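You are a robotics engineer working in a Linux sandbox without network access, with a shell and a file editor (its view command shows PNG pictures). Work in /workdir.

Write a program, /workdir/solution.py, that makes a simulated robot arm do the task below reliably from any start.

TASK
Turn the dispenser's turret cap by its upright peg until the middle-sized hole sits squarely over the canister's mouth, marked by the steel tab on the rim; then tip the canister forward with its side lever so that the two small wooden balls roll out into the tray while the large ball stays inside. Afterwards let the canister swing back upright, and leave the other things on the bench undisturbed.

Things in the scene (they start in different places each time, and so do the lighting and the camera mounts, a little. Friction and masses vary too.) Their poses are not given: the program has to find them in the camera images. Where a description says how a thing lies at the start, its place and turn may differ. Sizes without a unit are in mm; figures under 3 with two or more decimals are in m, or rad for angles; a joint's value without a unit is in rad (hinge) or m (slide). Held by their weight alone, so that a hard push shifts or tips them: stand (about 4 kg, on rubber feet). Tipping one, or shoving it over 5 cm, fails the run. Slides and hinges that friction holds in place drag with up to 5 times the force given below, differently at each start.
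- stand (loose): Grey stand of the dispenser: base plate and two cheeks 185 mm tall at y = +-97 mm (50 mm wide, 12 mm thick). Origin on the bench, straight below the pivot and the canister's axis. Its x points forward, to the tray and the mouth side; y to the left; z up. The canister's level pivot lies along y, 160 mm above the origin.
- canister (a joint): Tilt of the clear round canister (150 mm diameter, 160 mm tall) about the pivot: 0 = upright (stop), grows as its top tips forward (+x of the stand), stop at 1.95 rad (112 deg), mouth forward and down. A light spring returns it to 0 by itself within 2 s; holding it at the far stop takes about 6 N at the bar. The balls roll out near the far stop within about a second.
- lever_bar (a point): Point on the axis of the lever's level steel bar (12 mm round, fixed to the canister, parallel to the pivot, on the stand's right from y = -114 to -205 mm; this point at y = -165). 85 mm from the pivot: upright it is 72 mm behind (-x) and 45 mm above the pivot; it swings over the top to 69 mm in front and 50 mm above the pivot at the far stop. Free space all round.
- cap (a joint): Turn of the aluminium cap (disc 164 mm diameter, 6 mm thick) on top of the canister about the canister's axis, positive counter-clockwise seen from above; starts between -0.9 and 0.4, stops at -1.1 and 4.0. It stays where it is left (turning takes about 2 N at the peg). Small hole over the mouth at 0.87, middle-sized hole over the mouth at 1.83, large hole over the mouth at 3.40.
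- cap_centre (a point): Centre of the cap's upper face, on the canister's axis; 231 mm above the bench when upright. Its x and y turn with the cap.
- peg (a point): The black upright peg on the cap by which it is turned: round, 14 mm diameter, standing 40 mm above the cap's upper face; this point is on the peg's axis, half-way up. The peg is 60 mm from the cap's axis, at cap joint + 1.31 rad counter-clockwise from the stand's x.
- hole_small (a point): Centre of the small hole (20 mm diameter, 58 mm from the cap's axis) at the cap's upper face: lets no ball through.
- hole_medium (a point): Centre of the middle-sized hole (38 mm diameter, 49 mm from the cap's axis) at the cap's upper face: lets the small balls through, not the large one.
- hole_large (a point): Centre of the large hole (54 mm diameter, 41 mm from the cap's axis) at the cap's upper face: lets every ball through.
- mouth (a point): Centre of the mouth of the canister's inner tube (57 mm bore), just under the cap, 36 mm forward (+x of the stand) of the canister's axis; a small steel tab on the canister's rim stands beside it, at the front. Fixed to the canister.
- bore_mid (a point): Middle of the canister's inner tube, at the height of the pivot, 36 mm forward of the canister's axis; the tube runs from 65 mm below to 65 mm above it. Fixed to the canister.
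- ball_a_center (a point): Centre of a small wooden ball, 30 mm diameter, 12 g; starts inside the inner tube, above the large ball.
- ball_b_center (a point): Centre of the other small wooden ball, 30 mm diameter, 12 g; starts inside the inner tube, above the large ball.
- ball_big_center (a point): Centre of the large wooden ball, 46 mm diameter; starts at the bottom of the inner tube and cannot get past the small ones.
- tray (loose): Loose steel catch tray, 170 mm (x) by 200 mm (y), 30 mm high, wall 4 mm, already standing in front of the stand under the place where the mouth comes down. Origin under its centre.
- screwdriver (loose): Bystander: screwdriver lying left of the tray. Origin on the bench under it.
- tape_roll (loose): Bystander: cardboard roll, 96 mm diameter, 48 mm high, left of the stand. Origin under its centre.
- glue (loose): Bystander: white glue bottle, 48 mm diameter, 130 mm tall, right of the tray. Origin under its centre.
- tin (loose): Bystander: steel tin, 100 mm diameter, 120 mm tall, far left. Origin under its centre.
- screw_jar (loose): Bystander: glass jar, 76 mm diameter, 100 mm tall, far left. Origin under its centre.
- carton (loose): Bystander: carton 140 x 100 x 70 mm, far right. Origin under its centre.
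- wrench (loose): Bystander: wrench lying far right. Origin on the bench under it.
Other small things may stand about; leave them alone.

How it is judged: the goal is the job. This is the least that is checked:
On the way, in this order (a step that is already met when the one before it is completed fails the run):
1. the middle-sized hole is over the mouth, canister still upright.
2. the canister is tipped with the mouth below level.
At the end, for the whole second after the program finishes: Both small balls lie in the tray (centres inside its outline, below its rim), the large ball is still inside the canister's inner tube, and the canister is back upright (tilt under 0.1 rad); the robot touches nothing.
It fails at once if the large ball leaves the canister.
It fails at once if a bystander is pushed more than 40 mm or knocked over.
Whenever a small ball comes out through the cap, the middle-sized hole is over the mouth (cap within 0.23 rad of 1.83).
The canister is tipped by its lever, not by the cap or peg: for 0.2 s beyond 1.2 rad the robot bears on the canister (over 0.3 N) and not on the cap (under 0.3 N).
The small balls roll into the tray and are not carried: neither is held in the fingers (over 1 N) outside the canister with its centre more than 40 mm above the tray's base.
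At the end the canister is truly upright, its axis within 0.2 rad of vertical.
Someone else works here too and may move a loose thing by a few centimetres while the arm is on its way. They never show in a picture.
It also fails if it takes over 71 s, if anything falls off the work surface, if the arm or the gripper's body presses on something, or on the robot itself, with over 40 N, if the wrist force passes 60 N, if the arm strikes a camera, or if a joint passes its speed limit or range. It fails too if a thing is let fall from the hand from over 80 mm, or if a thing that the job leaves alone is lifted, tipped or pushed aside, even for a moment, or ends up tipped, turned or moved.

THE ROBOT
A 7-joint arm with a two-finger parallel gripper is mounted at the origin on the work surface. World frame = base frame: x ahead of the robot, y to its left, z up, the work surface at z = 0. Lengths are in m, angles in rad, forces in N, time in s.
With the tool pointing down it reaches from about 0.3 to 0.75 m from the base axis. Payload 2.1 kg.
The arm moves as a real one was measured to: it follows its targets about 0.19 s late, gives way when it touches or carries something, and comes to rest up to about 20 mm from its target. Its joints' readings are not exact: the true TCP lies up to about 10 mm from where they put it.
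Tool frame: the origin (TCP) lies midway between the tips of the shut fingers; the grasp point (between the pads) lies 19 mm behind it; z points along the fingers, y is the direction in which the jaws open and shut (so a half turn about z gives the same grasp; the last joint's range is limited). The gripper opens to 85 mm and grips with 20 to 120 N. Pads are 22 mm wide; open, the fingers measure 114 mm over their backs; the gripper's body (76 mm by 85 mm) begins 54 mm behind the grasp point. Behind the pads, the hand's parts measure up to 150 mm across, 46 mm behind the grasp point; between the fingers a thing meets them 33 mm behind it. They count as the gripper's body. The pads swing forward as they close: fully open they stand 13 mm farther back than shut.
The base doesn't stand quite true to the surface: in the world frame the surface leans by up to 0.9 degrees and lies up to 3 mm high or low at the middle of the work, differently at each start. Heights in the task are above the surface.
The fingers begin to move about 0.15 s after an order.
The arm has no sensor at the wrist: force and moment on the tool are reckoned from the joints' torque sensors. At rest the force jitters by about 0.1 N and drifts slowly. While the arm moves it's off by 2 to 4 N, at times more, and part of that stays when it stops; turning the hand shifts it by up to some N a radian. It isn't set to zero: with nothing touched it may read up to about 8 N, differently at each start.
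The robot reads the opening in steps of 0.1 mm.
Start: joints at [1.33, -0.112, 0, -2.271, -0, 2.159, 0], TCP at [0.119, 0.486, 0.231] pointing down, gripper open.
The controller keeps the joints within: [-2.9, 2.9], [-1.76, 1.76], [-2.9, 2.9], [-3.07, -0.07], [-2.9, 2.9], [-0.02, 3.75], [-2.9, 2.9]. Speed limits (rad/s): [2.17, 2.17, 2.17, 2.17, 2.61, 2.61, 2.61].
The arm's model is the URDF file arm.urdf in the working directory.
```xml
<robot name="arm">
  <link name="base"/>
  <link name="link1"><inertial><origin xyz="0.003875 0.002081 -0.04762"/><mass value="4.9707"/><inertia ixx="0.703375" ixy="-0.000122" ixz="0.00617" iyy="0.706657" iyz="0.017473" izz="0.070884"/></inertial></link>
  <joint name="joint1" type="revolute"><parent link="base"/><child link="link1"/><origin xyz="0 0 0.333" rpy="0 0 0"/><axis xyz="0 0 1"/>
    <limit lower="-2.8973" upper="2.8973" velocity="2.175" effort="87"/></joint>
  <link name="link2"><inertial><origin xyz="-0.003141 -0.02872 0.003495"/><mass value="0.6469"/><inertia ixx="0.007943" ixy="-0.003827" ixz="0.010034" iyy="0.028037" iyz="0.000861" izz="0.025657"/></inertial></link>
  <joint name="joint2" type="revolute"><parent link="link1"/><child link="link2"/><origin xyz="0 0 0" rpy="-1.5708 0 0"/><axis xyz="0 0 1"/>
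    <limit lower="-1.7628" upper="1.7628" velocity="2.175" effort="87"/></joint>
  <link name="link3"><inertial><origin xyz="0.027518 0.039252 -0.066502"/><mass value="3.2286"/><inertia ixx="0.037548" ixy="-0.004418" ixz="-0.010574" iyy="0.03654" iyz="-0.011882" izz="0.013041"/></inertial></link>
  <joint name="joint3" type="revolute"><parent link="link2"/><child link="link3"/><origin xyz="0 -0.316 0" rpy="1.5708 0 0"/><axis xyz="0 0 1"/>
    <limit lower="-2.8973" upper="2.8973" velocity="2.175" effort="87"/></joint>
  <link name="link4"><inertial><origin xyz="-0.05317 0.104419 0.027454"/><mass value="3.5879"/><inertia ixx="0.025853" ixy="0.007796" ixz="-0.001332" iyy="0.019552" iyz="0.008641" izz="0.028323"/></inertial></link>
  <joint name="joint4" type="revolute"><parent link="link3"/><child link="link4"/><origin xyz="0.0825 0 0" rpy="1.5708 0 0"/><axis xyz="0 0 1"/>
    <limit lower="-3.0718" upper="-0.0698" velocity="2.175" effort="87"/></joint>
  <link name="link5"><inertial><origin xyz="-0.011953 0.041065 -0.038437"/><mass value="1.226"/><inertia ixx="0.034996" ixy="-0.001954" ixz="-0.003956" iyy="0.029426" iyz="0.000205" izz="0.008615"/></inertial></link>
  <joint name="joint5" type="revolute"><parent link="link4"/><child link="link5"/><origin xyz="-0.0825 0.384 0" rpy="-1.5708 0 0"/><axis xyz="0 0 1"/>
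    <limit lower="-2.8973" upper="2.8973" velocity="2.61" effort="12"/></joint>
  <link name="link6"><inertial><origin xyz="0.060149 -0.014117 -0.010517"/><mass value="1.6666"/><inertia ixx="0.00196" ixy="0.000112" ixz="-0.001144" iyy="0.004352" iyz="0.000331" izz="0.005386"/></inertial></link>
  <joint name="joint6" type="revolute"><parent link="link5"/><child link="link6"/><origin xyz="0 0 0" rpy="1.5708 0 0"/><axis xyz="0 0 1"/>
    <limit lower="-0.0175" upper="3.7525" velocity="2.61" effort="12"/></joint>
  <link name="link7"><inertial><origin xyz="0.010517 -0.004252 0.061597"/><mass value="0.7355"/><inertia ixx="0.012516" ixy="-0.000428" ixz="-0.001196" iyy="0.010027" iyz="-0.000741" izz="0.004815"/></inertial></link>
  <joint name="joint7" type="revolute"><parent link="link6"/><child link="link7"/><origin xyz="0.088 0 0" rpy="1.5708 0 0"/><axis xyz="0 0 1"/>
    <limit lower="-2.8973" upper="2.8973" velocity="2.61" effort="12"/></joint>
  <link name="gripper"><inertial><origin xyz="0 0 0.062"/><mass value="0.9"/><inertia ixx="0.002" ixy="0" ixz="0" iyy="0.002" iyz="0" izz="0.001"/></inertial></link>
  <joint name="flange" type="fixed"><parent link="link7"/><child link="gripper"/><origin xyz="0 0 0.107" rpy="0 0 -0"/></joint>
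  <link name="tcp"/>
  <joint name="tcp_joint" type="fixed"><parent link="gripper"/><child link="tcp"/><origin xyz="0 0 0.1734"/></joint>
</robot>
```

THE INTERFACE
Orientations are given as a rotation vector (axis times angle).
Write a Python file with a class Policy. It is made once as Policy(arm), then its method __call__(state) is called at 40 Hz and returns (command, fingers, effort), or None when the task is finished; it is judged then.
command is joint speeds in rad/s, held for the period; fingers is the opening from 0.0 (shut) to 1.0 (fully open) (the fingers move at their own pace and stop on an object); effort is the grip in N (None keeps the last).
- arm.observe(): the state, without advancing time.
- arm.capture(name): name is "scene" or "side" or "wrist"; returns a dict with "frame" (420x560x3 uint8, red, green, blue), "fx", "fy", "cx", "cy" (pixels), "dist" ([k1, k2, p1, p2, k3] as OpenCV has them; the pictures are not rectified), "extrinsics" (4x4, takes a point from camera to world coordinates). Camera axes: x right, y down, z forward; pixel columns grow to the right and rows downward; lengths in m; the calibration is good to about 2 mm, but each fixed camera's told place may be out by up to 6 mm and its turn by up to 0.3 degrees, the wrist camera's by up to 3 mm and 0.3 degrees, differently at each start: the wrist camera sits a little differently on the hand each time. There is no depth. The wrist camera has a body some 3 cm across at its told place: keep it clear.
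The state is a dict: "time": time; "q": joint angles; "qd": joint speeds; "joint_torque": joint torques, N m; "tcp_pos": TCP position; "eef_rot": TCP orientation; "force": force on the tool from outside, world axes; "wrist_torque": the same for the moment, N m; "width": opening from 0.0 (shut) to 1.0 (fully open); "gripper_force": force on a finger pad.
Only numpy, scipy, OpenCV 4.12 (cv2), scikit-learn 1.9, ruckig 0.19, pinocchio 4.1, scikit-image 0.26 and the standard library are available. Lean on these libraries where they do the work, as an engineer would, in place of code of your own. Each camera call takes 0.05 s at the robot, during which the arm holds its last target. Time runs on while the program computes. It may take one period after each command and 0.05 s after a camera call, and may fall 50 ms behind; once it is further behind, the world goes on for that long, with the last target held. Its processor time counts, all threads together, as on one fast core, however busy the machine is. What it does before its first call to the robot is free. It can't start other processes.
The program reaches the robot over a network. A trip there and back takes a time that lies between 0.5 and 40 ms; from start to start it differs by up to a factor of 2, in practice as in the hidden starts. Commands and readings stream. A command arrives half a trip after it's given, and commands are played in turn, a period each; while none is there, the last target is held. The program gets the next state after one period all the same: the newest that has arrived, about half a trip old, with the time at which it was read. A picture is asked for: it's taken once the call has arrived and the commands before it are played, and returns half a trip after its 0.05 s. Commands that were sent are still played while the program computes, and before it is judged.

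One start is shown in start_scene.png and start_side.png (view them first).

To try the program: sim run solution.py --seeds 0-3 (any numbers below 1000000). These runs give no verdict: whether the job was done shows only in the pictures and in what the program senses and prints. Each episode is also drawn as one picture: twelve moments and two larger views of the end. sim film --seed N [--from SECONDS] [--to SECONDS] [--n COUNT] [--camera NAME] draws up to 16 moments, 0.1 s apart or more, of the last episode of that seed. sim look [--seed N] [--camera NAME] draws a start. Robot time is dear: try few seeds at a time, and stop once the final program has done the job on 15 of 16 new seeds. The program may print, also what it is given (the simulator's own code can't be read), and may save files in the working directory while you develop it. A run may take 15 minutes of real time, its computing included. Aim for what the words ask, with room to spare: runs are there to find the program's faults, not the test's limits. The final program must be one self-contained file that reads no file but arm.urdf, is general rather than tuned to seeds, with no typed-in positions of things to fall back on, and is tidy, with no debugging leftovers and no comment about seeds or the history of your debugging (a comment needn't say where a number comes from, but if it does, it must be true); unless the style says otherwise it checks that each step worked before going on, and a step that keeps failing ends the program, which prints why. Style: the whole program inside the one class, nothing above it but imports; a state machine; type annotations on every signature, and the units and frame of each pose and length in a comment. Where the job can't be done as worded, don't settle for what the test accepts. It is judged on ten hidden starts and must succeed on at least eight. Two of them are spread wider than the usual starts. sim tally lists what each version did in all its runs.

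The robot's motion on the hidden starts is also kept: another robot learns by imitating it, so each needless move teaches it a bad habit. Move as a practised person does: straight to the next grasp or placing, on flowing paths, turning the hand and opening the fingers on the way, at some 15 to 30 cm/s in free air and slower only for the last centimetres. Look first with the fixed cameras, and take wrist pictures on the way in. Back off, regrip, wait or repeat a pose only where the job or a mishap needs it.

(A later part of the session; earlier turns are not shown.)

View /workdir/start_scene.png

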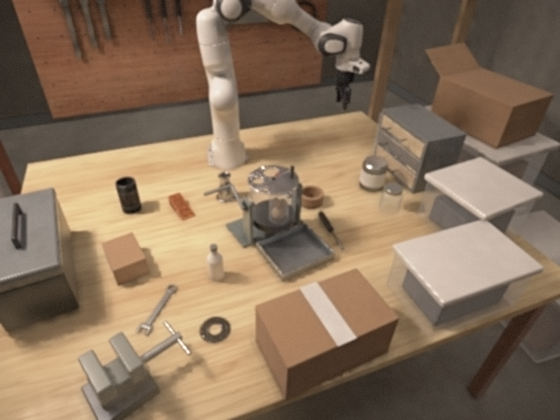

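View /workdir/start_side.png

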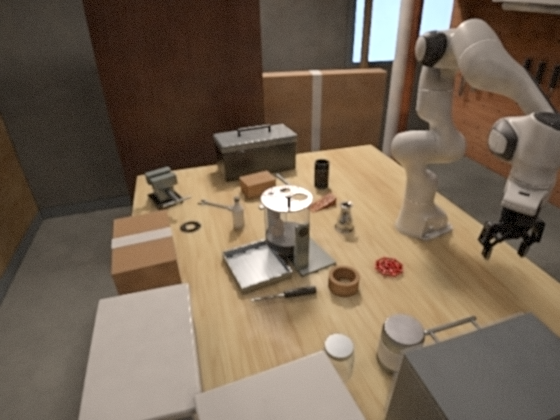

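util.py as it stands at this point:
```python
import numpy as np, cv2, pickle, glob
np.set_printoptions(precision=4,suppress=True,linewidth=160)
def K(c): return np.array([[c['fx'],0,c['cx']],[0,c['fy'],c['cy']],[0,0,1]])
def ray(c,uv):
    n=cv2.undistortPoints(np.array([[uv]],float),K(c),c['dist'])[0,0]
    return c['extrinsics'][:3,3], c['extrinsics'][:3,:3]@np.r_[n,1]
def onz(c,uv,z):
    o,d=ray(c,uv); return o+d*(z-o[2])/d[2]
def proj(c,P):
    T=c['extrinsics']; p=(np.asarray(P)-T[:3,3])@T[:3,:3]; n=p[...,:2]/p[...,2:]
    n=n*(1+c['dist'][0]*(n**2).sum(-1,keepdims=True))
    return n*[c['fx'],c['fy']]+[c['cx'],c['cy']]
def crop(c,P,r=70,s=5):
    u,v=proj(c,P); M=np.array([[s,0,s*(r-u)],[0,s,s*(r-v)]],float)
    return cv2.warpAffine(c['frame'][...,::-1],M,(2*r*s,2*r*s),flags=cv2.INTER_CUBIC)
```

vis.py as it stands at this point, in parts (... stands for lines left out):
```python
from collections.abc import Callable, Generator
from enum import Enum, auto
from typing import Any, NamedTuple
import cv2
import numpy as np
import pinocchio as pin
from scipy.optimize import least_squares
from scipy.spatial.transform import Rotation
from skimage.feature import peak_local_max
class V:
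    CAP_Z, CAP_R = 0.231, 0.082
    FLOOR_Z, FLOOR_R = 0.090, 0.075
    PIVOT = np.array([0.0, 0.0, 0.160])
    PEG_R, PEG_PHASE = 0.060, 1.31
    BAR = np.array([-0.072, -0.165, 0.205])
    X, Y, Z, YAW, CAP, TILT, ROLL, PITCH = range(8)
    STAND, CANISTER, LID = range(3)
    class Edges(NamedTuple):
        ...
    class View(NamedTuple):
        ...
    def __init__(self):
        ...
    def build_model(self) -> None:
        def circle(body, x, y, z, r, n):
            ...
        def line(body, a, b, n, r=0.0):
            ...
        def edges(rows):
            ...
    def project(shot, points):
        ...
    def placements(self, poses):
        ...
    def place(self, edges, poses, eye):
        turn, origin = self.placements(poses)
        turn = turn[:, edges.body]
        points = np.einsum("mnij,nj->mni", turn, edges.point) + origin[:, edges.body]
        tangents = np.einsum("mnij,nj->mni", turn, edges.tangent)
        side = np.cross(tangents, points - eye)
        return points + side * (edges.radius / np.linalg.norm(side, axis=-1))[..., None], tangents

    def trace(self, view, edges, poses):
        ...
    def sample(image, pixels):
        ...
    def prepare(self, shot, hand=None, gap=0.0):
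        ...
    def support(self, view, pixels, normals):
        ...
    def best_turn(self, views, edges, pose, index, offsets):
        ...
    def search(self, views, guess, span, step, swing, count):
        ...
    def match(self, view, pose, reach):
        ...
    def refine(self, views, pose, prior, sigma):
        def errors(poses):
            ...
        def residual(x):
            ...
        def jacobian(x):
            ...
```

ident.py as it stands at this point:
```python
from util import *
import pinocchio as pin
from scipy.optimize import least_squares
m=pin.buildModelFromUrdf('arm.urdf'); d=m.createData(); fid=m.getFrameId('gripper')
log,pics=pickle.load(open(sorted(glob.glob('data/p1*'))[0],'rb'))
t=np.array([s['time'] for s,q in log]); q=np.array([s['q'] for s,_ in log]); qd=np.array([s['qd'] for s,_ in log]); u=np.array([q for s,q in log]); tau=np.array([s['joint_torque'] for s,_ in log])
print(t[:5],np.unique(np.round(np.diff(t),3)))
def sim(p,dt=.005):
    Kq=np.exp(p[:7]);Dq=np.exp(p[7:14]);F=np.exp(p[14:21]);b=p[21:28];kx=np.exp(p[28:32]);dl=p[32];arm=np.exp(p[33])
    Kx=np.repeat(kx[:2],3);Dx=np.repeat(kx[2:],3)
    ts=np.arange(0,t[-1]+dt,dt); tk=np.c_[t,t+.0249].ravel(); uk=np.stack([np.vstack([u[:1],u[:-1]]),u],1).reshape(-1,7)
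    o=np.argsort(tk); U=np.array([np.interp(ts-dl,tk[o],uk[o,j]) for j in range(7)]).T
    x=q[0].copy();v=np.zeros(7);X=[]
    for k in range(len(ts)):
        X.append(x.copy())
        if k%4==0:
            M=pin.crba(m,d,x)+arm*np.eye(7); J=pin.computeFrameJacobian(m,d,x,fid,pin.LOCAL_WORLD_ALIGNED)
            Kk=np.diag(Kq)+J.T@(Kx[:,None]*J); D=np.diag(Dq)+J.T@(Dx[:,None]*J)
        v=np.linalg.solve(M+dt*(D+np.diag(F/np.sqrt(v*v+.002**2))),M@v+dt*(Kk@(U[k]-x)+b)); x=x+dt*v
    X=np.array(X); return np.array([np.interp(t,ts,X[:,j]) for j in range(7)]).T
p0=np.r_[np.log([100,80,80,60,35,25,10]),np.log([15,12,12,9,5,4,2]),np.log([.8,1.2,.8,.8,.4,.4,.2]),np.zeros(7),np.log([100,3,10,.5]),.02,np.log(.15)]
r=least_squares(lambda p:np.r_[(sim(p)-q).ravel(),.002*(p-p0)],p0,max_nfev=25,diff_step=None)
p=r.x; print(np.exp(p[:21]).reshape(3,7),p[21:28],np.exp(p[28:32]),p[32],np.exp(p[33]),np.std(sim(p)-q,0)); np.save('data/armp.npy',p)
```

```bash
cd /workdir; cat > solution.py <<'E'
from collections import Counter
from collections.abc import Generator, Iterator
from enum import Enum, auto
from typing import Any, NamedTuple

import cv2
import numpy as np
import pinocchio as pin
from scipy.interpolate import BPoly, make_interp_spline
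from scipy.optimize import least_squares
from scipy.spatial.transform import Rotation
from skimage.feature import peak_local_max


class Policy:
    """Turns the dispenser's cap by its peg, pours by the lever and lets the canister back.

    Units are m, rad, s and N, and the frame is the world (robot base), unless a comment says otherwise.
    Two kinds of pose recur:
      hand pose       [x, y, z, yaw, lean]: the grasp point (m, world), the bearing of the tool's x axis
                      (rad, world) and the turn about that axis (rad, 0 = pointing straight down).
      dispenser pose  [x, y, z, yaw, cap, tilt, roll, pitch]: the cap's centre with the canister upright
                      (m, world), the stand's bearing (rad, world), the cap's and the canister's joints
                      (rad) and the stand's lean about the world's x and y (rad).
    """

    class State(Enum):
        LOCATE = auto()
        REACH_PEG = auto()
        TURN_CAP = auto()
        REACH_LEVER = auto()
        POUR = auto()
        LET_BACK = auto()
        BACK_OFF = auto()
        FINISH = auto()
        DONE = auto()

    class Edges(NamedTuple):
        """Sample points on the dispenser's visible edges."""
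        point: np.ndarray    # (n, 3) m, stand frame with both joints at zero
        tangent: np.ndarray  # (n, 3) unit vectors, same frame
        radius: np.ndarray   # (n,) m, signed: from a rod's axis out to its silhouette, else 0
        body: np.ndarray     # (n,) STAND, CANISTER or LID

    class View(NamedTuple):
        """A picture made ready for edge matching."""
        shot: dict[str, Any]  # as arm.capture gives it
        lab: np.ndarray       # smoothed Lab colours
        field: np.ndarray     # edge direction as (cos, sin) of twice its angle, times a 0..1 strength
        free: np.ndarray      # 255 where the gripper is not in the way

    Step = Generator[None, None, State]  # a state's work: yields once per period, returns the next state
    X, Y, Z, YAW, CAP, TILT, ROLL, PITCH = range(8)
    STAND, CANISTER, LID = range(3)

    # The dispenser: m and rad, stand frame, both joints at zero.
    CAP_Z, CAP_RADIUS = 0.231, 0.082
    FLOOR_Z, FLOOR_RADIUS = 0.090, 0.075                        # the canister's opaque bottom
    PLATE_BACK, PLATE_SIDE, PLATE_Z = -0.120, 0.125, 0.012      # the base plate's upper edges
    PIVOT = np.array([0.0, 0.0, 0.160])
    BAR, BAR_DIAMETER = np.array([-0.072, -0.165, 0.205]), 0.012
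    PEG_BEARING, PEG_DIAMETER = 1.31, 0.014
    PEG = np.array([0.060 * np.cos(PEG_BEARING), 0.060 * np.sin(PEG_BEARING), CAP_Z + 0.030])  # where it is gripped
    HOLES = ((0.87, 0.058, 0.010), (1.83, 0.049, 0.019), (3.40, 0.041, 0.027))  # cap joint, offset, radius
    CAP_GOAL, CAP_TOLERANCE = 1.83, 0.035
    POUR_TILT = 1.90                                            # just short of the far stop

    # The hand.
    STROKE, GAP = 0.085, 0.040   # m between the pads: fully open, and as carried
    GRASP_DEPTH = 0.019          # m from the TCP back to the grasp point, along the tool's z
    GRIP = 20.0                  # N: the least, since the bar has to turn between the pads
    GATE = 0.036                 # m above a grasp, from where the hand goes straight down
    EASY_REACH = 0.70            # m from the base axis, beyond which the hand leans to reach

    # Motion. In a path's length a radian of the hand's turning counts as METRIC m.
    PERIOD = 0.025
    METRIC = np.array([1.0, 1.0, 1.0, 0.1, 0.1])
    CRUISE, CREEP, ACCELERATION = 0.30, 0.09, 0.6   # m/s, m/s, m/s^2
    LEAD, WINDOW = 0.085, 0.075                     # s: the arm's dead time; half-width for differences

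    # The arm's own servo, fitted to logged motion: per joint (N m/rad, N m s/rad, N m) and at the
    # flange (N/m, N m/rad; N s/m, N m s/rad).
    JOINT_STIFFNESS = np.array([25.5, 13.9, 47.0, 20.5, 37.0, 19.8, 6.6])
    JOINT_DAMPING = np.array([3.1, 5.0, 1.7, 2.7, 5.0, 1.5, 0.6])
    JOINT_FRICTION = np.array([0.58, 0.69, 0.0, 0.90, 0.0, 0.70, 0.34])
    FLANGE_STIFFNESS = np.repeat([412.0, 11.5], 3)
    FLANGE_DAMPING = np.repeat([40.0, 1.5], 3)
    DRIVEN = np.array([1, 1, 0, 1, 0, 1, 1])        # the joints that an upright hand needs
    PUSH_LIMIT = 12.0                               # N along a handle's path: less than tips the stand

    TRIES = 3
    TIME_LIMIT = 66.0

    def __init__(self, arm: Any) -> None:
        cv2.setNumThreads(1)
        self.arm = arm
        self.model = pin.buildModelFromUrdf("arm.urdf")
        self.data = self.model.createData()
        self.tcp, self.flange = self.model.getFrameId("tcp"), self.model.getFrameId("gripper")
        self.build_edges()
        self.handlers = {state: getattr(self, state.name.lower()) for state in self.State if state.name != "DONE"}
        self.work: Policy.Step | None = None
        self.failures: Counter[str] = Counter()
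        self.gap = self.STROKE                # m, the opening ordered
        self.slide: np.ndarray | None = None  # unit vector, world: the way a held handle can move
        self.axis = np.zeros((2, 3))          # a held handle's axis: a point (m) and a direction, world
        self.holding = False
        self.push = 0.0                       # N along the handle's path
        self.trim = np.zeros(7)               # rad, the tracking loop's integral
        self.error = np.zeros(3)              # m, world: planned less measured grasp point
        self.shutter = False                  # a picture follows this period's command
        self.pose = np.zeros(8)               # dispenser pose

    def __call__(self, state: dict[str, Any]) -> tuple[np.ndarray, float, float] | None:
        self.state = state
        self.now = state["time"]
        if self.work is None:
            self.begin()
        if self.now > self.TIME_LIMIT:
            print("Stopped: out of time.")
            return None
        while True:
            try:
                next(self.work)
                return self.track(), self.gap / self.STROKE, self.GRIP
            except StopIteration as finished:
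                if finished.value is self.State.DONE:
                    return None
                self.work = self.handlers[finished.value]()

    def begin(self) -> None:
        """Start the plan where the arm stands."""
        self.target = self.state["q"].copy()  # rad, the joint target that the commands have added up to
        self.planned_q = self.target.copy()   # rad
        self.times = np.array([self.now])     # s, of the planned hand poses
        self.path = self.hand_pose(self.tool())[None]
        self.last_tick = self.now
        self.verdict = ""
        self.cap_set = False
        self.work = self.locate()

    # ------------------------------------------------------------------ states

    def locate(self) -> Step:
        """Find the dispenser anywhere on the bench with the two fixed cameras."""
        self.mount = np.linalg.inv(self.tool()) @ self.capture("wrist")["extrinsics"]  # camera in the tool frame, m
        views = [self.prepare(self.capture(name)) for name in ("scene", "side")]
        middle = np.array([0.53, 0.0, self.CAP_Z, 0.0, self.CAP_GOAL if self.cap_set else 0.0, 0.0, 0.0, 0.0])
        pose = self.search(views, self.rim, middle, span=0.27, step=0.006, swing=(1.2, np.pi), candidates=4)
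        pose, share, _ = self.refine(views, pose, height_sigma=0.005)
        yield
        if share < 0.5:
            return self.retry("the fixed cameras do not show the dispenser", self.State.LOCATE)
        self.pose = pose
        return self.State.REACH_LEVER if self.cap_set else self.State.REACH_PEG

    def reach_peg(self) -> Step:
        """Come down on the peg with the jaws along the cap's radius, and grip it."""
        self.gap = self.GAP
        arrived = yield from self.reach(self.LID, rise=0.05, looks=(0.20, 0.125, 0.075))
        if arrived and (yield from self.grip(self.PEG_DIAMETER)):
            return self.State.TURN_CAP
        return self.retry("could not grip the peg", self.State.BACK_OFF)

    def turn_cap(self) -> Step:
        """Carry the peg round until the wrist camera sees the middle-sized hole over the mouth."""
        self.plan_turn(self.hand_pose(self.tool()))
        if self.remaining() > 1.2:
            while self.remaining() > 0.8:
                yield
            if (yield from self.look()):
                self.plan_turn(self.seen_from)
        for _ in range(self.TRIES):
            yield from self.settle(0.0012, 0.6)
            if not self.holds(self.PEG_DIAMETER) or not (yield from self.look()):
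                break
            if abs(self.pose[self.CAP] - self.CAP_GOAL) < self.CAP_TOLERANCE:
                self.cap_set = True
                yield from self.release()
                return self.State.REACH_LEVER
            self.plan_turn(self.seen_from)
        return self.retry("could not set the cap", self.State.BACK_OFF)

    def reach_lever(self) -> Step:
        """Slide off the peg towards the lever, come down on its bar and grip it."""
        arrived = yield from self.reach(self.CANISTER, rise=0.02, looks=(0.17,))
        if abs(self.pose[self.CAP] - self.CAP_GOAL) > 2 * self.CAP_TOLERANCE:
            self.cap_set = False
            return self.retry("the cap did not stay where it was set", self.State.BACK_OFF)
        if arrived and (yield from self.grip(self.BAR_DIAMETER)):
            return self.State.POUR
        return self.retry("could not grip the lever", self.State.BACK_OFF)

    def pour(self) -> Step:
        """Tip the canister and hold it until both small balls lie in the tray."""
        self.plan_tilt(self.POUR_TILT)
        yield from self.settle(0.003, 0.3)
        for _ in range(8):
            self.capture("scene"); self.capture("side")
            yield from self.pause(0.15)
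        return self.State.LET_BACK

    def let_back(self) -> Step:
        """Follow the spring back to upright and let go of the bar."""
        self.plan_tilt(0.02)
        yield from self.settle(0.003, 0.3)
        yield from self.release()
        return self.State.FINISH

    def back_off(self) -> Step:
        """After a mishap: let go and rise clear of the dispenser, to look again."""
        yield from self.withdraw(self.CAP_Z + 0.12)
        return self.State.LOCATE

    def finish(self) -> Step:
        """Lift the hand clear and check that the canister stands upright."""
        yield from self.withdraw(self.BAR[2] + 0.08)
        self.capture("scene"); self.capture("side")
        print(self.verdict or "Done.")
        return self.State.DONE

    def retry(self, problem: str, state: State) -> State:
        """Count a failure; go on with `state`, or give up if it keeps happening."""
        self.failures[problem] += 1
        if self.failures[problem] < self.TRIES:
            return state
        self.verdict = f"Stopped: {problem} ({self.TRIES} tries)."
        return self.State.FINISH

    # ------------------------------------------------------------------ skills

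    def grasp(self, body: int) -> np.ndarray:
        """The hand pose that grips the peg (LID) or the lever's bar (CANISTER)."""
        turn, origin = (a[0, body] for a in self.placements(self.pose[None]))
        if body == self.LID:
            yaw = self.pose[self.YAW] + self.pose[self.CAP] + self.PEG_BEARING - np.pi / 2
            return np.r_[origin + turn @ self.PEG, yaw, 0.0]
        farthest = np.linalg.norm((origin + turn @ (self.BAR * [-1, 1, 1]))[:2])
        lean = np.clip(4.0 * (farthest - self.EASY_REACH), 0.0, 0.45)
        return np.r_[origin + turn @ self.BAR, self.pose[self.YAW] + np.pi / 2, lean]

    def reach(self, body: int, rise: float, looks: tuple[float, ...]) -> Generator[None, None, bool]:
        """Go to a grasp, bending the path after a wrist picture at each distance (m) in `looks`."""
        self.plan_reach(self.grasp(body), rise)
        seen = False
        for distance in looks:
            while np.linalg.norm(self.planned(self.now)[:3] - self.path[-1, :3]) > distance:
                yield
            seen = yield from self.look()
            if seen:
                self.plan_reach(self.grasp(body), rise)
        while seen and self.remaining() > 0.15 and np.linalg.norm(self.error) < 0.018:
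            yield
        return seen and np.linalg.norm(self.error) < 0.008

    def grip(self, diameter: float) -> Generator[None, None, bool]:
        """Shut the fingers; True once they hold a rod of this diameter (m)."""
        self.gap = 0.0
        deadline = self.now + 1.5
        while self.now < deadline:
            self.holding = self.state["width"] * self.STROKE < diameter + 0.010
            if self.holds(diameter):
                self.gripped = self.hand_pose(self.tool())
                return True
            yield
        return False

    def holds(self, diameter: float) -> bool:
        """Whether the pads press on a rod of this diameter (m)."""
        return abs(self.state["width"] * self.STROKE - diameter) < 0.004 and self.state["gripper_force"] > 5.0

    def release(self) -> Iterator[None]:
        """Stop pushing and open the fingers."""
        self.gap, self.slide, self.push = self.GAP, None, 0.0
        deadline = self.now + 1.0
        while self.state["width"] * self.STROKE < 0.020 and self.now < deadline:
            yield
        self.holding = False

    def withdraw(self, height: float) -> Iterator[None]:
        """Let go and raise the grasp point straight up to `height` (m, world), unless it is higher."""
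        yield from self.release()
        start, velocity = self.handover()
        end = start + 0.15 * velocity
        end[2] = max(start[2] + 0.01, height)
        self.plan(self.bezier([start, start + 0.15 * velocity, end]), self.CRUISE)
        yield from self.settle(0.005, 0.2)

    def settle(self, tolerance: float, patience: float) -> Iterator[None]:
        """Wait for the plan's end, then up to `patience` (s) for the hand to be within `tolerance` (m) of it."""
        while self.remaining() > 0:
            yield
        while self.remaining() > -patience:
            if (np.linalg.norm(self.error) if self.slide is None else abs(self.error @ self.slide)) < tolerance:
                return
            yield

    def pause(self, seconds: float) -> Iterator[None]:
        """Let the plan run for a while."""
        end = self.now + seconds
        while self.now < end:
            yield

    def capture(self, camera: str) -> dict[str, Any]:
        """A picture and its calibration."""
        return self.arm.capture(camera)

    def look(self) -> Generator[None, None, bool]:
        """Update the dispenser pose from a wrist picture; False if the picture does not show it."""
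        self.shutter = True
        yield
        self.shutter = False
        view = self.prepare(self.capture("wrist"), self.state["width"] * self.STROKE)
        pose = self.pose.copy()
        if self.holding:
            pose[self.CAP] += self.hand_pose(self.tool())[3] - self.seen_from[3]
        span = 0.012 if self.holding else 0.056
        pose = self.search([view], self.sparse, pose, span, step=0.004, swing=(0.35, 0.45), candidates=2)
        pose, share, count = self.refine([view], pose, height_sigma=0.01)
        seen = share > 0.7 and count >= 45
        if seen:
            self.pose = pose
            self.seen_from = self.hand_pose(view.shot["extrinsics"] @ np.linalg.inv(self.mount))
        yield
        return seen

    # ------------------------------------------------------------------ planning

    def planned(self, time: float) -> np.ndarray:
        """The hand pose planned for this time."""
        return np.array([np.interp(time, self.times, column) for column in self.path.T])

    def remaining(self) -> float:
        """Seconds until the plan ends."""
        return self.times[-1] - self.now

    def handover(self) -> tuple[np.ndarray, np.ndarray]:
        """The hand pose, and its rate per second, at the first moment that a new plan can still change."""
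        time = self.now + self.LEAD + self.WINDOW
        start = self.planned(time)
        return start, (self.planned(time + 0.005) - start) / 0.005

    @staticmethod
    def bezier(controls: list[np.ndarray]) -> np.ndarray:
        """Hand poses along the Bezier curve with these control poses."""
        return BPoly(np.array(controls)[:, None], [0, 1])(np.linspace(0, 1, 80))

    def plan(self, poses: np.ndarray, speed: float | np.ndarray) -> None:
        """Time a string of hand poses, from the handover to rest, within `speed` (m/s, one or one each)."""
        _, velocity = self.handover()
        chords = np.diff(poses * self.METRIC, axis=0)
        length = np.linalg.norm(chords, axis=1) + 1e-9
        along = np.r_[0, np.cumsum(length)]
        bend = np.linalg.norm(np.diff(chords[:, :3] / length[:, None], axis=0), axis=1) / length[1:]
        limit = np.minimum(np.square(speed), np.r_[np.inf, 1.5 * self.ACCELERATION / (bend + 1e-6), 0.0])
        gain = 2 * self.ACCELERATION * along  # squared speed won by accelerating all the way
        limit = np.minimum.accumulate((limit + gain)[::-1])[::-1] - gain
        limit[0] = np.sum((velocity * self.METRIC) ** 2)
        limit = np.minimum.accumulate(limit - gain) + gain
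        speeds = np.sqrt(np.maximum(limit, np.maximum(limit[0] - 2.5 * gain, 0.0)))
        start = self.now + self.LEAD + self.WINDOW
        times = start + np.r_[0, np.cumsum(2 * length / (speeds[:-1] + speeds[1:] + 1e-6))]
        past = (self.times < start) & (self.times > self.now - 1.0)
        self.times, self.path = np.r_[self.times[past], times], np.vstack([self.path[past], poses])

    def plan_reach(self, goal: np.ndarray, rise: float) -> None:
        """Arch over to the gate above the hand pose `goal`, by up to `rise` (m), and go down through it."""
        start, velocity = self.handover()
        up = np.array([0.0, 0.0, 1.0, 0.0, 0.0])
        gate = goal + self.GATE * up
        distance = np.linalg.norm((gate - start) * self.METRIC)
        speed = np.linalg.norm(velocity * self.METRIC)
        if speed > 0.02:
            lead = velocity / speed * distance / 3
        else:
            lead = (gate - start) / 3
            lead[2] = max(gate[2] + 2 * rise - start[2], 0.0) if rise > 0.03 else rise
        arch = self.bezier([start, start + lead, gate + min(3 * rise, distance / 2) * up, gate])
        descent = np.linspace(gate, goal, 20)[1:]
        self.plan(np.vstack([arch, descent]), np.r_[np.full(len(arch), self.CRUISE), np.full(len(descent), self.CREEP)])

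    def swung(self, pose: np.ndarray, angles: np.ndarray) -> np.ndarray:
        """A hand pose carried about the held handle's axis by each angle; only its yaw turns along."""
        point, direction = self.axis
        poses = np.tile(pose, (len(angles), 1))
        poses[:, :3] = point + Rotation.from_rotvec(np.outer(angles, direction)).apply(pose[:3] - point)
        poses[:, 3] += angles * round(direction[2])
        return poses

    def plan_swing(self, end: np.ndarray, speed: float) -> None:
        """Follow the arc about the held handle's axis to the hand pose `end`, at up to `speed` (m/s)."""
        start, _ = self.handover()
        point, direction = self.axis
        spokes = [np.cross(direction, pose[:3] - point) for pose in (start, end)]
        angle = np.arctan2(np.cross(*spokes) @ direction, spokes[0] @ spokes[1])
        share = np.linspace(0, 1, 80)
        poses = self.swung(start, angle * share)
        self.plan(poses + np.outer(share, end - poses[-1]), speed)
        self.slide = spokes[0] / np.linalg.norm(spokes[0])

    def plan_turn(self, hand: np.ndarray) -> None:
        """Plan the rest of the cap's turn; `hand` is the hand pose that goes with the present dispenser pose."""
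        self.seen_from = hand
        self.axis = np.array([self.pose[:3], [0.0, 0.0, 1.0]])
        end = self.swung(hand, np.array([self.CAP_GOAL - self.pose[self.CAP]]))[0]
        end[2], end[4] = self.path[-1, 2], 0.0
        self.plan_swing(end, 0.17)

    def plan_tilt(self, tilt: float) -> None:
        """Plan the lever's swing to this tilt (rad) of the canister."""
        turn, origin = (a[0, self.STAND] for a in self.placements(self.pose[None]))
        grasp = self.grasp(self.CANISTER)
        offset = turn[:, 0] * ((self.gripped - grasp)[:3] @ turn[:, 0])  # m, world: the shut jaws have found the bar
        grasp[:3] += offset
        self.axis = np.array([origin + turn @ self.PIVOT + offset, turn[:, 1]])
        self.plan_swing(self.swung(grasp, np.array([tilt]))[0], 0.15)

    # ------------------------------------------------------------------ arm

    def tool(self) -> np.ndarray:
        """The measured tool frame (4x4, m, world)."""
        return pin.SE3(pin.exp3(self.state["eef_rot"]), self.state["tcp_pos"]).homogeneous

    def hand_pose(self, tool: np.ndarray) -> np.ndarray:
        """The hand pose of a tool frame (4x4, m, world); yaw runs from -2.6 to 3.7."""
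        yaw = (np.arctan2(tool[1, 0], tool[0, 0]) + 2.6) % (2 * np.pi) - 2.6
        return np.r_[tool[:3, 3] - self.GRASP_DEPTH * tool[:3, 2], yaw, np.arcsin(-tool[2, 1])]

    def offset(self, q: np.ndarray, pose: np.ndarray) -> tuple[np.ndarray, np.ndarray]:
        """The twist (m, rad, world) from the TCP at joints `q` to a hand pose, and the TCP's Jacobian."""
        turn = pin.rpy.rpyToMatrix(np.pi + pose[4], 0.0, pose[3])
        jacobian = pin.computeFrameJacobian(self.model, self.data, q, self.tcp, pin.LOCAL_WORLD_ALIGNED)
        frame = pin.updateFramePlacement(self.model, self.data, self.tcp)
        shift = pose[:3] + self.GRASP_DEPTH * turn[:, 2] - frame.translation
        return np.r_[shift, pin.log3(turn @ frame.rotation.T)], jacobian

    def joints(self, pose: np.ndarray) -> np.ndarray:
        """The joint angles for a hand pose, the elbow staying in the arm's upright plane."""
        q = self.planned_q.copy()
        for _ in range(4):
            twist, jacobian = self.offset(q, pose)
            jacobian[:, 2] = 0.0
            q += jacobian.T @ np.linalg.solve(jacobian @ jacobian.T + 1e-4 * np.eye(6), twist)
        return q

    def track(self) -> np.ndarray:
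        """Joint speeds (rad/s) that keep the soft, lagging arm on the plan.

        The target leads the plan by what inertia, damping and friction will cost. In free air an
        integral takes out the rest; on a handle only a bounded push along its path does, so that
        the arm stays soft in the directions the handle cannot go.
        """
        dt, self.last_tick = min(self.now - self.last_tick, 0.05), self.now
        time = self.now + self.LEAD + (0.025 if self.shutter else 0.0)
        before, q, after = (self.joints(self.planned(time + k * self.WINDOW)) for k in (-1, 0, 1))
        self.planned_q = q
        velocity = (after - before) / (2 * self.WINDOW)
        acceleration = (after - 2 * q + before) / self.WINDOW ** 2

        twist, jacobian = self.offset(self.state["q"], self.planned(self.now))
        self.error = twist[:3]
        force = np.zeros(3)  # N, world
        miss = np.zeros(7)   # rad
        if not self.holding:
            weight = np.array([1.0, 1.0, 1.0, 0.1, 0.1, 0.1])
            miss = np.linalg.pinv(weight[:, None] * jacobian * self.DRIVEN, 0.01) @ (weight * twist)
            self.trim = np.clip(self.trim + 2.0 * dt * miss, -0.04, 0.04)
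        elif self.slide is not None:
            slide = np.cross(self.axis[1], self.hand_pose(self.tool())[:3] - self.axis[0])
            self.slide = slide / np.linalg.norm(slide)
            lag = self.error @ self.slide  # m
            self.push = np.clip(self.push + 2500.0 * dt * lag, -self.PUSH_LIMIT, self.PUSH_LIMIT)
            ahead = np.cross(self.axis[1], self.planned(time)[:3] - self.axis[0])
            force = ahead / np.linalg.norm(ahead) * np.clip(self.push + 500.0 * lag, -self.PUSH_LIMIT, self.PUSH_LIMIT)

        flange = pin.computeFrameJacobian(self.model, self.data, q, self.flange, pin.LOCAL_WORLD_ALIGNED)
        stiffness = np.diag(self.JOINT_STIFFNESS) + flange.T * self.FLANGE_STIFFNESS @ flange
        damping = np.diag(self.JOINT_DAMPING) + flange.T * self.FLANGE_DAMPING @ flange
        torque = (pin.crba(self.model, self.data, q) @ acceleration + damping @ velocity + jacobian[:3].T @ force
                  + self.JOINT_FRICTION * np.tanh((velocity + 3.0 * miss) / 0.03))
        wanted = q + np.linalg.solve(stiffness, torque) + self.trim + 0.3 * miss
        wanted = np.clip(wanted, self.model.lowerPositionLimit + 0.03, self.model.upperPositionLimit - 0.03)
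        command = (wanted - self.target) / self.PERIOD
        command /= max(1.0, np.max(np.abs(command) / (0.9 * self.model.velocityLimit)))
        self.target += command * self.PERIOD
        return command

    # ------------------------------------------------------------------ vision

    def build_edges(self) -> None:
        """Sample the dispenser's edges (m, stand frame) into the sets that the matching uses."""
        def circle(body: int, x: float, y: float, radius: float, count: int) -> np.ndarray:
            angle = np.linspace(0, 2 * np.pi, count, endpoint=False)
            cos, sin, one = np.cos(angle), np.sin(angle), np.ones(count)
            return np.c_[x + radius * cos, y + radius * sin, self.CAP_Z * one, -sin, cos, 0 * one, 0 * one, body * one]

        def line(body: int, start: np.ndarray | tuple, run: tuple, count: int, radius: float = 0.0) -> np.ndarray:
            points, tangent = np.linspace(start, np.add(start, run), count), run / np.linalg.norm(run)
            return np.vstack([np.c_[points, np.tile([*tangent, r, body], (count, 1))] for r in {radius, -radius}])

        def edges(*parts: np.ndarray) -> Policy.Edges:
            rows = np.vstack(parts)
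            return self.Edges(rows[:, :3], rows[:, 3:6], rows[:, 6], rows[:, 7].astype(int))

        rim = circle(self.CANISTER, 0.0, 0.0, self.CAP_RADIUS, 40)
        holes = [circle(self.LID, offset * np.cos(turn), -offset * np.sin(turn), radius, round(1000 * radius))
                 for turn, offset, radius in self.HOLES]
        lid = np.vstack([*holes, line(self.LID, self.PEG - [0, 0, 0.024], (0, 0, 0.030), 8, self.PEG_DIAMETER / 2)])
        frame = np.vstack([
            line(self.CANISTER, self.BAR + [0, 0.040, 0], (0, -0.075, 0), 12, self.BAR_DIAMETER / 2),
            line(self.STAND, (self.PLATE_BACK, -0.115, self.PLATE_Z), (0, 0.230, 0), 24),
            *(line(self.STAND, (-0.112, y, self.PLATE_Z), (0.122, 0, 0), 12) for y in (-self.PLATE_SIDE, self.PLATE_SIDE))])
        self.rim, self.lid, self.frame = edges(rim), edges(lid), edges(frame)
        self.outline, self.sparse = edges(rim, lid, frame), edges(rim, lid[::2], frame[::2])

    def placements(self, poses: np.ndarray) -> tuple[np.ndarray, np.ndarray]:
        """Rotation and origin (m, world) of stand, canister and lid for each dispenser pose."""
        stand = Rotation.from_euler("zxy", poses[:, [self.YAW, self.ROLL, self.PITCH]]).as_matrix()
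        canister = stand @ Rotation.from_euler("y", poses[:, [self.TILT]]).as_matrix()
        lid = canister @ Rotation.from_euler("z", poses[:, [self.CAP]]).as_matrix()
        origin = poses[:, :3] - stand[:, :, 2] * self.CAP_Z
        swung = origin + (stand - canister) @ self.PIVOT
        return np.stack([stand, canister, lid], 1), np.stack([origin, swung, swung], 1)

    def place(self, view: View, edges: Edges, poses: np.ndarray) -> tuple[np.ndarray, np.ndarray]:
        """Edge points (m, world) and their tangents as this view's camera sees them, for each dispenser pose."""
        turn, origin = (a[:, edges.body] for a in self.placements(poses))
        points = np.einsum("mnij,nj->mni", turn, edges.point) + origin
        tangents = np.einsum("mnij,nj->mni", turn, edges.tangent)
        side = np.cross(tangents, points - view.shot["extrinsics"][:3, 3])
        return points + side * (edges.radius / np.linalg.norm(side, axis=-1))[..., None], tangents

    @staticmethod
    def project(shot: dict[str, Any], points: np.ndarray) -> np.ndarray:
        """The pixels of points (m, world)."""
        local = (points - shot["extrinsics"][:3, 3]) @ shot["extrinsics"][:3, :3]
        flat = local[..., :2] / np.maximum(local[..., 2:], 0.01)
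        spread = np.minimum(flat[..., :1] ** 2 + flat[..., 1:] ** 2, 2.0)
        return flat * (1 + shot["dist"][0] * spread) * [shot["fx"], shot["fy"]] + [shot["cx"], shot["cy"]]

    @staticmethod
    def sample(image: np.ndarray, pixels: np.ndarray) -> np.ndarray:
        """The image's values at an (m, n, 2) array of pixels; zero outside it."""
        return cv2.remap(image, pixels.astype(np.float32), None, cv2.INTER_LINEAR)

    def prepare(self, shot: dict[str, Any], gap: float | None = None) -> View:
        """Find a picture's edges; for a wrist picture, `gap` (m) is the fingers' opening."""
        lab = cv2.cvtColor(shot["frame"], cv2.COLOR_RGB2LAB).astype(np.float32)
        lab = cv2.GaussianBlur(cv2.multiply(lab, (1, 2, 2, 0)), (0, 0), 0.8)
        gx, gy = cv2.Sobel(lab, -1, 1, 0, scale=0.125), cv2.Sobel(lab, -1, 0, 1, scale=0.125)
        xx, yy, xy = (cv2.transform(product, np.ones((1, 3))) for product in (gx * gx, gy * gy, gx * gy))
        free = np.full(lab.shape[:2], 255, np.uint8)
        if gap is not None:
            pad = 1000 * gap - 9  # pixels from the middle column; the outline is one half of the gripper
            outline = np.array([(pad, 246), (pad + 44, 246), (pad + 64, 288), (pad + 125, 292),
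                                (290, 385), (290, 430), (0, 430), (0, 352), (pad, 352)])
            for side in (-1, 1):
                cv2.fillPoly(free, [(outline * [side, 1] + [shot["cx"], 0]).astype(np.int32)], 0)
        weight = (free > 0) / (xx + yy + 16.0)
        field = cv2.GaussianBlur(cv2.merge([(xx - yy) * weight, 2 * xy * weight]), (0, 0), 1.5)
        return self.View(shot, lab, field, free)

    def trace(self, view: View, edges: Edges, poses: np.ndarray) -> tuple[np.ndarray, np.ndarray, np.ndarray]:
        """Each edge point's pixel, its normal in the picture and whether it shows, for each dispenser pose."""
        points, tangents = self.place(view, edges, poses)
        pixels = self.project(view.shot, points)
        along = self.project(view.shot, points + 0.001 * tangents) - pixels
        normals = along[..., ::-1] * [1, -1] / (np.linalg.norm(along, axis=-1, keepdims=True) + 1e-9)
        shows = self.sample(view.free, pixels) == 255
        sight = view.shot["extrinsics"][:3, 3] - points
        for height, radius in ((self.CAP_Z, self.CAP_RADIUS), (self.FLOOR_Z, self.FLOOR_RADIUS)):
            from_disc = points - poses[:, None, :3] + [0, 0, self.CAP_Z - height]
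            crossing = from_disc - sight * from_disc[..., 2:] / sight[..., 2:]
            shows &= (edges.point[:, 2] >= height) | (np.linalg.norm(crossing, axis=-1) > radius + 0.004)
        return pixels, normals, shows

    def support(self, view: View, pixels: np.ndarray, normals: np.ndarray) -> np.ndarray:
        """From 1 where the picture has an edge with this normal to -1 where it has one across it."""
        field = self.sample(view.field, pixels)
        nx, ny = normals[..., 0], normals[..., 1]
        return field[..., 0] * (nx * nx - ny * ny) + field[..., 1] * 2 * nx * ny

    def best_of(self, views: list[View], edges: Edges, poses: np.ndarray) -> tuple[np.ndarray, float]:
        """The dispenser pose among these whose edges the pictures support best, and its score."""
        score = np.zeros(len(poses))
        for view in views:
            pixels, normals, shows = self.trace(view, edges, poses)
            score += (self.support(view, pixels, normals) * shows).sum(1)
        return poses[score.argmax()], score.max()

    def search(self, views: list[View], edges: Edges, guess: np.ndarray, span: float, step: float,
               swing: tuple[float, float], candidates: int) -> np.ndarray:
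        """A rough dispenser pose within `span` (m) of `guess` and `swing` (rad) of its yaw and cap joint."""
        ticks = np.arange(-span, span + step / 2, step)
        shifts = np.stack(np.meshgrid(ticks, ticks, [0.0], indexing="ij"), -1).reshape(-1, 1, 3)
        heat = np.zeros(len(shifts))
        for view in views:
            points, _ = self.place(view, edges, guess[None])
            _, normals, _ = self.trace(view, edges, guess[None])
            heat += np.concatenate([self.support(view, self.project(view.shot, points + block), normals).sum(1)
                                    for block in np.array_split(shifts, len(ticks))])
        heat = heat.reshape(len(ticks), len(ticks))
        unit = np.eye(8)
        best, best_score = guess, -np.inf
        for i, j in peak_local_max(heat, min_distance=2, num_peaks=candidates, exclude_border=False):
            pose = guess + ticks[i] * unit[self.X] + ticks[j] * unit[self.Y]
            yaws, caps = (np.arange(-limit, limit, 4 * step)[:, None] for limit in swing)
            pose, frame_score = self.best_of(views, self.frame, pose + yaws * (unit[self.YAW] - unit[self.CAP]))
            pose, lid_score = self.best_of(views, self.lid, pose + caps * unit[self.CAP])
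            score = self.best_of(views, self.rim, pose[None])[1] + frame_score + lid_score
            if score > best_score:
                best, best_score = pose, score
        best[self.CAP] = (best[self.CAP] + 1.7) % (2 * np.pi) - 1.7  # the cut lies between the cap's two stops
        return best

    def match(self, view: View, pose: np.ndarray, reach: float) -> tuple[np.ndarray, ...]:
        """For each outline point: the picture's edge within `reach` (pixels), its normal, found?, in view?"""
        pixels, normals, shows = (a[0] for a in self.trace(view, self.outline, pose[None]))
        steps = np.arange(-reach - 1, reach + 1.01, 0.5)
        probes = pixels[:, None] + steps[:, None] * normals[:, None]
        profile = self.sample(view.lab, probes)
        slope = np.linalg.norm(profile[:, 2:] - profile[:, :-2], axis=-1)
        inner = slope[:, 1:-1]
        ridge = (inner >= slope[:, :-2]) & (inner > slope[:, 2:]) & (inner > 3.0)
        merit = ridge * np.sqrt(inner) * np.exp(-0.5 * (steps[2:-2] / reach) ** 2)
        edge = probes[np.arange(len(pixels)), merit.argmax(1) + 2]
        found = shows & ridge.any(1) & (self.support(view, edge[None], normals[None])[0] > 0.1)
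        return edge, normals, found, shows

    def refine(self, views: list[View], pose: np.ndarray, height_sigma: float) -> tuple[np.ndarray, float, int]:
        """Fit a dispenser pose to the edges; also the share and the number of outline points that agree."""
        prior = np.r_[pose[:self.TILT], 0.0, 0.0, 0.0]
        sigma = np.array([0.05, 0.05, height_sigma, 0.3, 0.3, 0.01, 0.01, 0.01])  # m, rad

        def errors(poses: np.ndarray) -> np.ndarray:
            columns = [(poses - prior) / sigma]
            for view, (edge, normals, found, _) in zip(views, matches):
                pixels = self.project(view.shot, self.place(view, self.outline, poses)[0])
                miss = ((pixels - edge) * normals).sum(-1)[:, found]
                columns.append(np.sign(miss) * np.sqrt(np.log1p(miss ** 2)))  # Cauchy loss
            return np.hstack(columns)

        def residual(x: np.ndarray) -> np.ndarray:
            return errors(x[None])[0]

        def jacobian(x: np.ndarray) -> np.ndarray:
            rows = errors(x + 1e-6 * np.eye(9, 8, -1))
            return (rows[1:] - rows[0]).T / 1e-6

        for reach in (7.0, 4.0, 2.5):
            matches = [self.match(view, pose, reach) for view in views]
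            pose = least_squares(residual, pose, jacobian, x_scale="jac", max_nfev=5, ftol=1e-3).x
        matches = [self.match(view, pose, 1.5) for view in views]
        found, shown = (sum(int(match[k].sum()) for match in matches) for k in (2, 3))
        return pose, found / max(shown, 1), found
E
sed -i 's/from scipy.interpolate import BPoly, make_interp_spline/from scipy.interpolate import BPoly/' solution.py
cat > tail.py <<'E'


import pickle as _pk, time as _tm
np.set_printoptions(precision=3,suppress=True,linewidth=160)
_P=Policy
class Policy(_P):
    def __init__(s,arm):
        super().__init__(arm); s.log=[]; s.pics=[]; s.fits=[]; s.name='locate'
        for k,h in list(s.handlers.items()): s.handlers[k]=(lambda k=k,h=h:(setattr(s,'name',k.name),print(f"{s.now:.2f} {k.name} err {s.error*1e3} push {s.push:.1f}"),h())[2])
    def capture(s,c):
        r=super().capture(c); s.pics.append((s.now,c,r,s.state,s.pose.copy(),s.name)); s.t0=_tm.process_time(); return r
    def refine(s,v,p,*a,**k):
        r=super().refine(v,p,*a,**k); print(f"   {s.now:.2f} fit",r[0],round(r[1],2),r[2],round(_tm.process_time()-s.t0,3)); s.fits.append((len(s.pics)-1,r[0])); return r
    def retry(s,p,st):
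        print("RETRY",p); return super().retry(p,st)
    def __call__(s,st):
        r=super().__call__(st)
        s.log.append(dict(st,err=s.error.copy(),push=s.push,name=s.name,ref=s.planned(s.now),hand=s.hand_pose(s.tool()),trim=s.trim.copy(),cmd=None if r is None else r[0],slide=s.slide))
        if r is None:
            fn=f"data/r_{_tm.time():.3f}.pkl"; print(fn); _pk.dump((s.log,s.pics,s.fits),open(fn,"wb"))
        return r
E
cat > off.py <<'E'
# offline arm model, perfect vision, spring-like handles
from util import *
import pinocchio as pin, sys
src=open('solution.py').read(); ns={}; exec(src,ns); P=ns['Policy']
p=np.load('data/armp.npy'); Kq=np.exp(p[:7]);Dq=np.exp(p[7:14]);F=np.exp(p[14:21]);b=p[21:28];kx=np.exp(p[28:32]);Kx=np.repeat(kx[:2],3);Dx=np.repeat(kx[2:],3)
def run(pose,drag=4,delay=.06,show=True):
    m=pin.buildModelFromUrdf('arm.urdf'); d=m.createData(); fid=m.getFrameId('gripper'); tid=m.getFrameId('tcp')
    S=dict(t=0,x=np.array([1.33,-.105,0,-2.27,0,2.159,0]),v=np.zeros(7),w=1.,g=1.,cap=pose[4],a=None); S['u']=S['x'].copy(); H=[(0,S['u'].copy(),1.)]
    true=np.array(pose,float)
    def step(cmd,n):
        for _ in range(n):
            dt=.005; S['t']+=dt; S['u']=S['u']+cmd*dt; H.append((S['t'],S['u'],S['g'])); U=H[max(0,len(H)-1-int(delay/dt))][1]; g=H[max(0,len(H)-31)][2]
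            x,v=S['x'],S['v']; M=pin.crba(m,d,x)+.02*np.eye(7); J=pin.computeFrameJacobian(m,d,x,fid,pin.LOCAL_WORLD_ALIGNED); Jt=pin.computeFrameJacobian(m,d,x,tid,pin.LOCAL_WORLD_ALIGNED)[:3]
            K=np.diag(Kq)+J.T@(Kx[:,None]*J); D=np.diag(Dq)+J.T@(Dx[:,None]*J); tau=np.zeros(7)
            S['w']=max(S['w']+np.clip(g-S['w'],-1.5*dt,1.5*dt),.013/.085); S['f']=S['w']<.0131/.085
            if S['f']:
                pin.framesForwardKinematics(m,d,x); pt=d.oMf[tid].translation+[0,0,.019]; lever=pol.cap_set
                ax=np.array([-np.sin(true[3]),np.cos(true[3]),0]) if lever else np.array([0,0,1.]); c=true[:3]-[0,0,.071]
                if S['a'] is None: S['a']=pt.copy()
                tg=np.cross(ax,pt-c); r=np.linalg.norm(tg); tg/=r; rad=np.cross(tg,ax); r0=np.linalg.norm(np.cross(ax,S['a']-c)); vt=tg@Jt@v
                f=-2e4*((r-r0)*rad+((pt-S['a'])@ax)*ax); D=D+Jt.T@(200*(np.eye(3)-np.outer(tg,tg))+np.outer(tg,tg)*(2.8 if lever else drag)/np.hypot(vt,.001))@Jt
                if lever: true[5]+=vt/r*dt; f-=tg*(2+2*true[5])
                else: true[4]+=vt/r*dt
                tau=Jt.T@f
            else: S['a']=None
            S['v']=np.linalg.solve(M+dt*(D+np.diag(F/np.sqrt(v*v+.002**2))),M@v+dt*(K@(U-x)+b+tau)); S['x']=x+dt*S['v']
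    def st():
        pin.framesForwardKinematics(m,d,S['x']); T=d.oMf[tid]
        return dict(time=S['t'],q=S['x'].copy(),qd=S['v'],tcp_pos=T.translation.copy(),eef_rot=pin.log3(T.rotation),width=S['w'],gripper_force=20.*S.get('f',0),force=np.zeros(3))
    class A:
        def capture(s,n):
            st(); r=dict(extrinsics=d.oMf[tid].homogeneous.copy(),n=n); S['snap']=true.copy(); step(np.zeros(7),11); return r
    class Q(P):
        def prepare(s,shot,gap=None): return s.View(shot,0,0,0)
        def search(s,*a,**k): return None
        def refine(s,v,*a,**k):
            r=S['snap'].copy(); r[5]=0
            return r+(np.array([.012,-.008,-.005,.02,.03,0,0,0]) if len(v)==2 else 0),1,100
        def balls_in_tray(s,*a): return 2
    pol=Q(A()); last=None; L=[]
    while True:
        s=st(); r=pol(s)
        if r is None: break
        nm=pol.work.__name__; sp=np.linalg.norm(pin.computeFrameJacobian(m,d,S['x'],tid,pin.LOCAL_WORLD_ALIGNED)[:3]@S['v'])
        L.append(np.r_[s['time'],pol.hand_pose(pol.tool()),sp,np.abs(S['v']).max()])
        if (show and len(L)%4==0) or nm!=last: print(f"{s['time']:.2f} {nm:12s}",pol.hand_pose(pol.tool()),'v %.2f'%sp,'e',(pol.error*1e3).round(1),'push %.1f cap %.3f tilt %.3f cmd %.2f'%(pol.push,true[4],true[5],abs(r[0]).max()))
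        last=nm; S['g']=r[1]; step(r[0],5)
    L=np.array(L); print('T',S['t'],'max speed',L[:,-2].max(),L[:,-1].max(),S['x']); return L
if __name__=='__main__':
    np.set_printoptions(precision=3)
    run([.53,.05,.231,.1,-.3,0,0,0])
    run([.64,-.08,.231,.6,-.9,0,0,0],10,.09,False)
    run([.44,.2,.231,-.6,.4,0,0,0],2,.05,False)
E
python off.py
```

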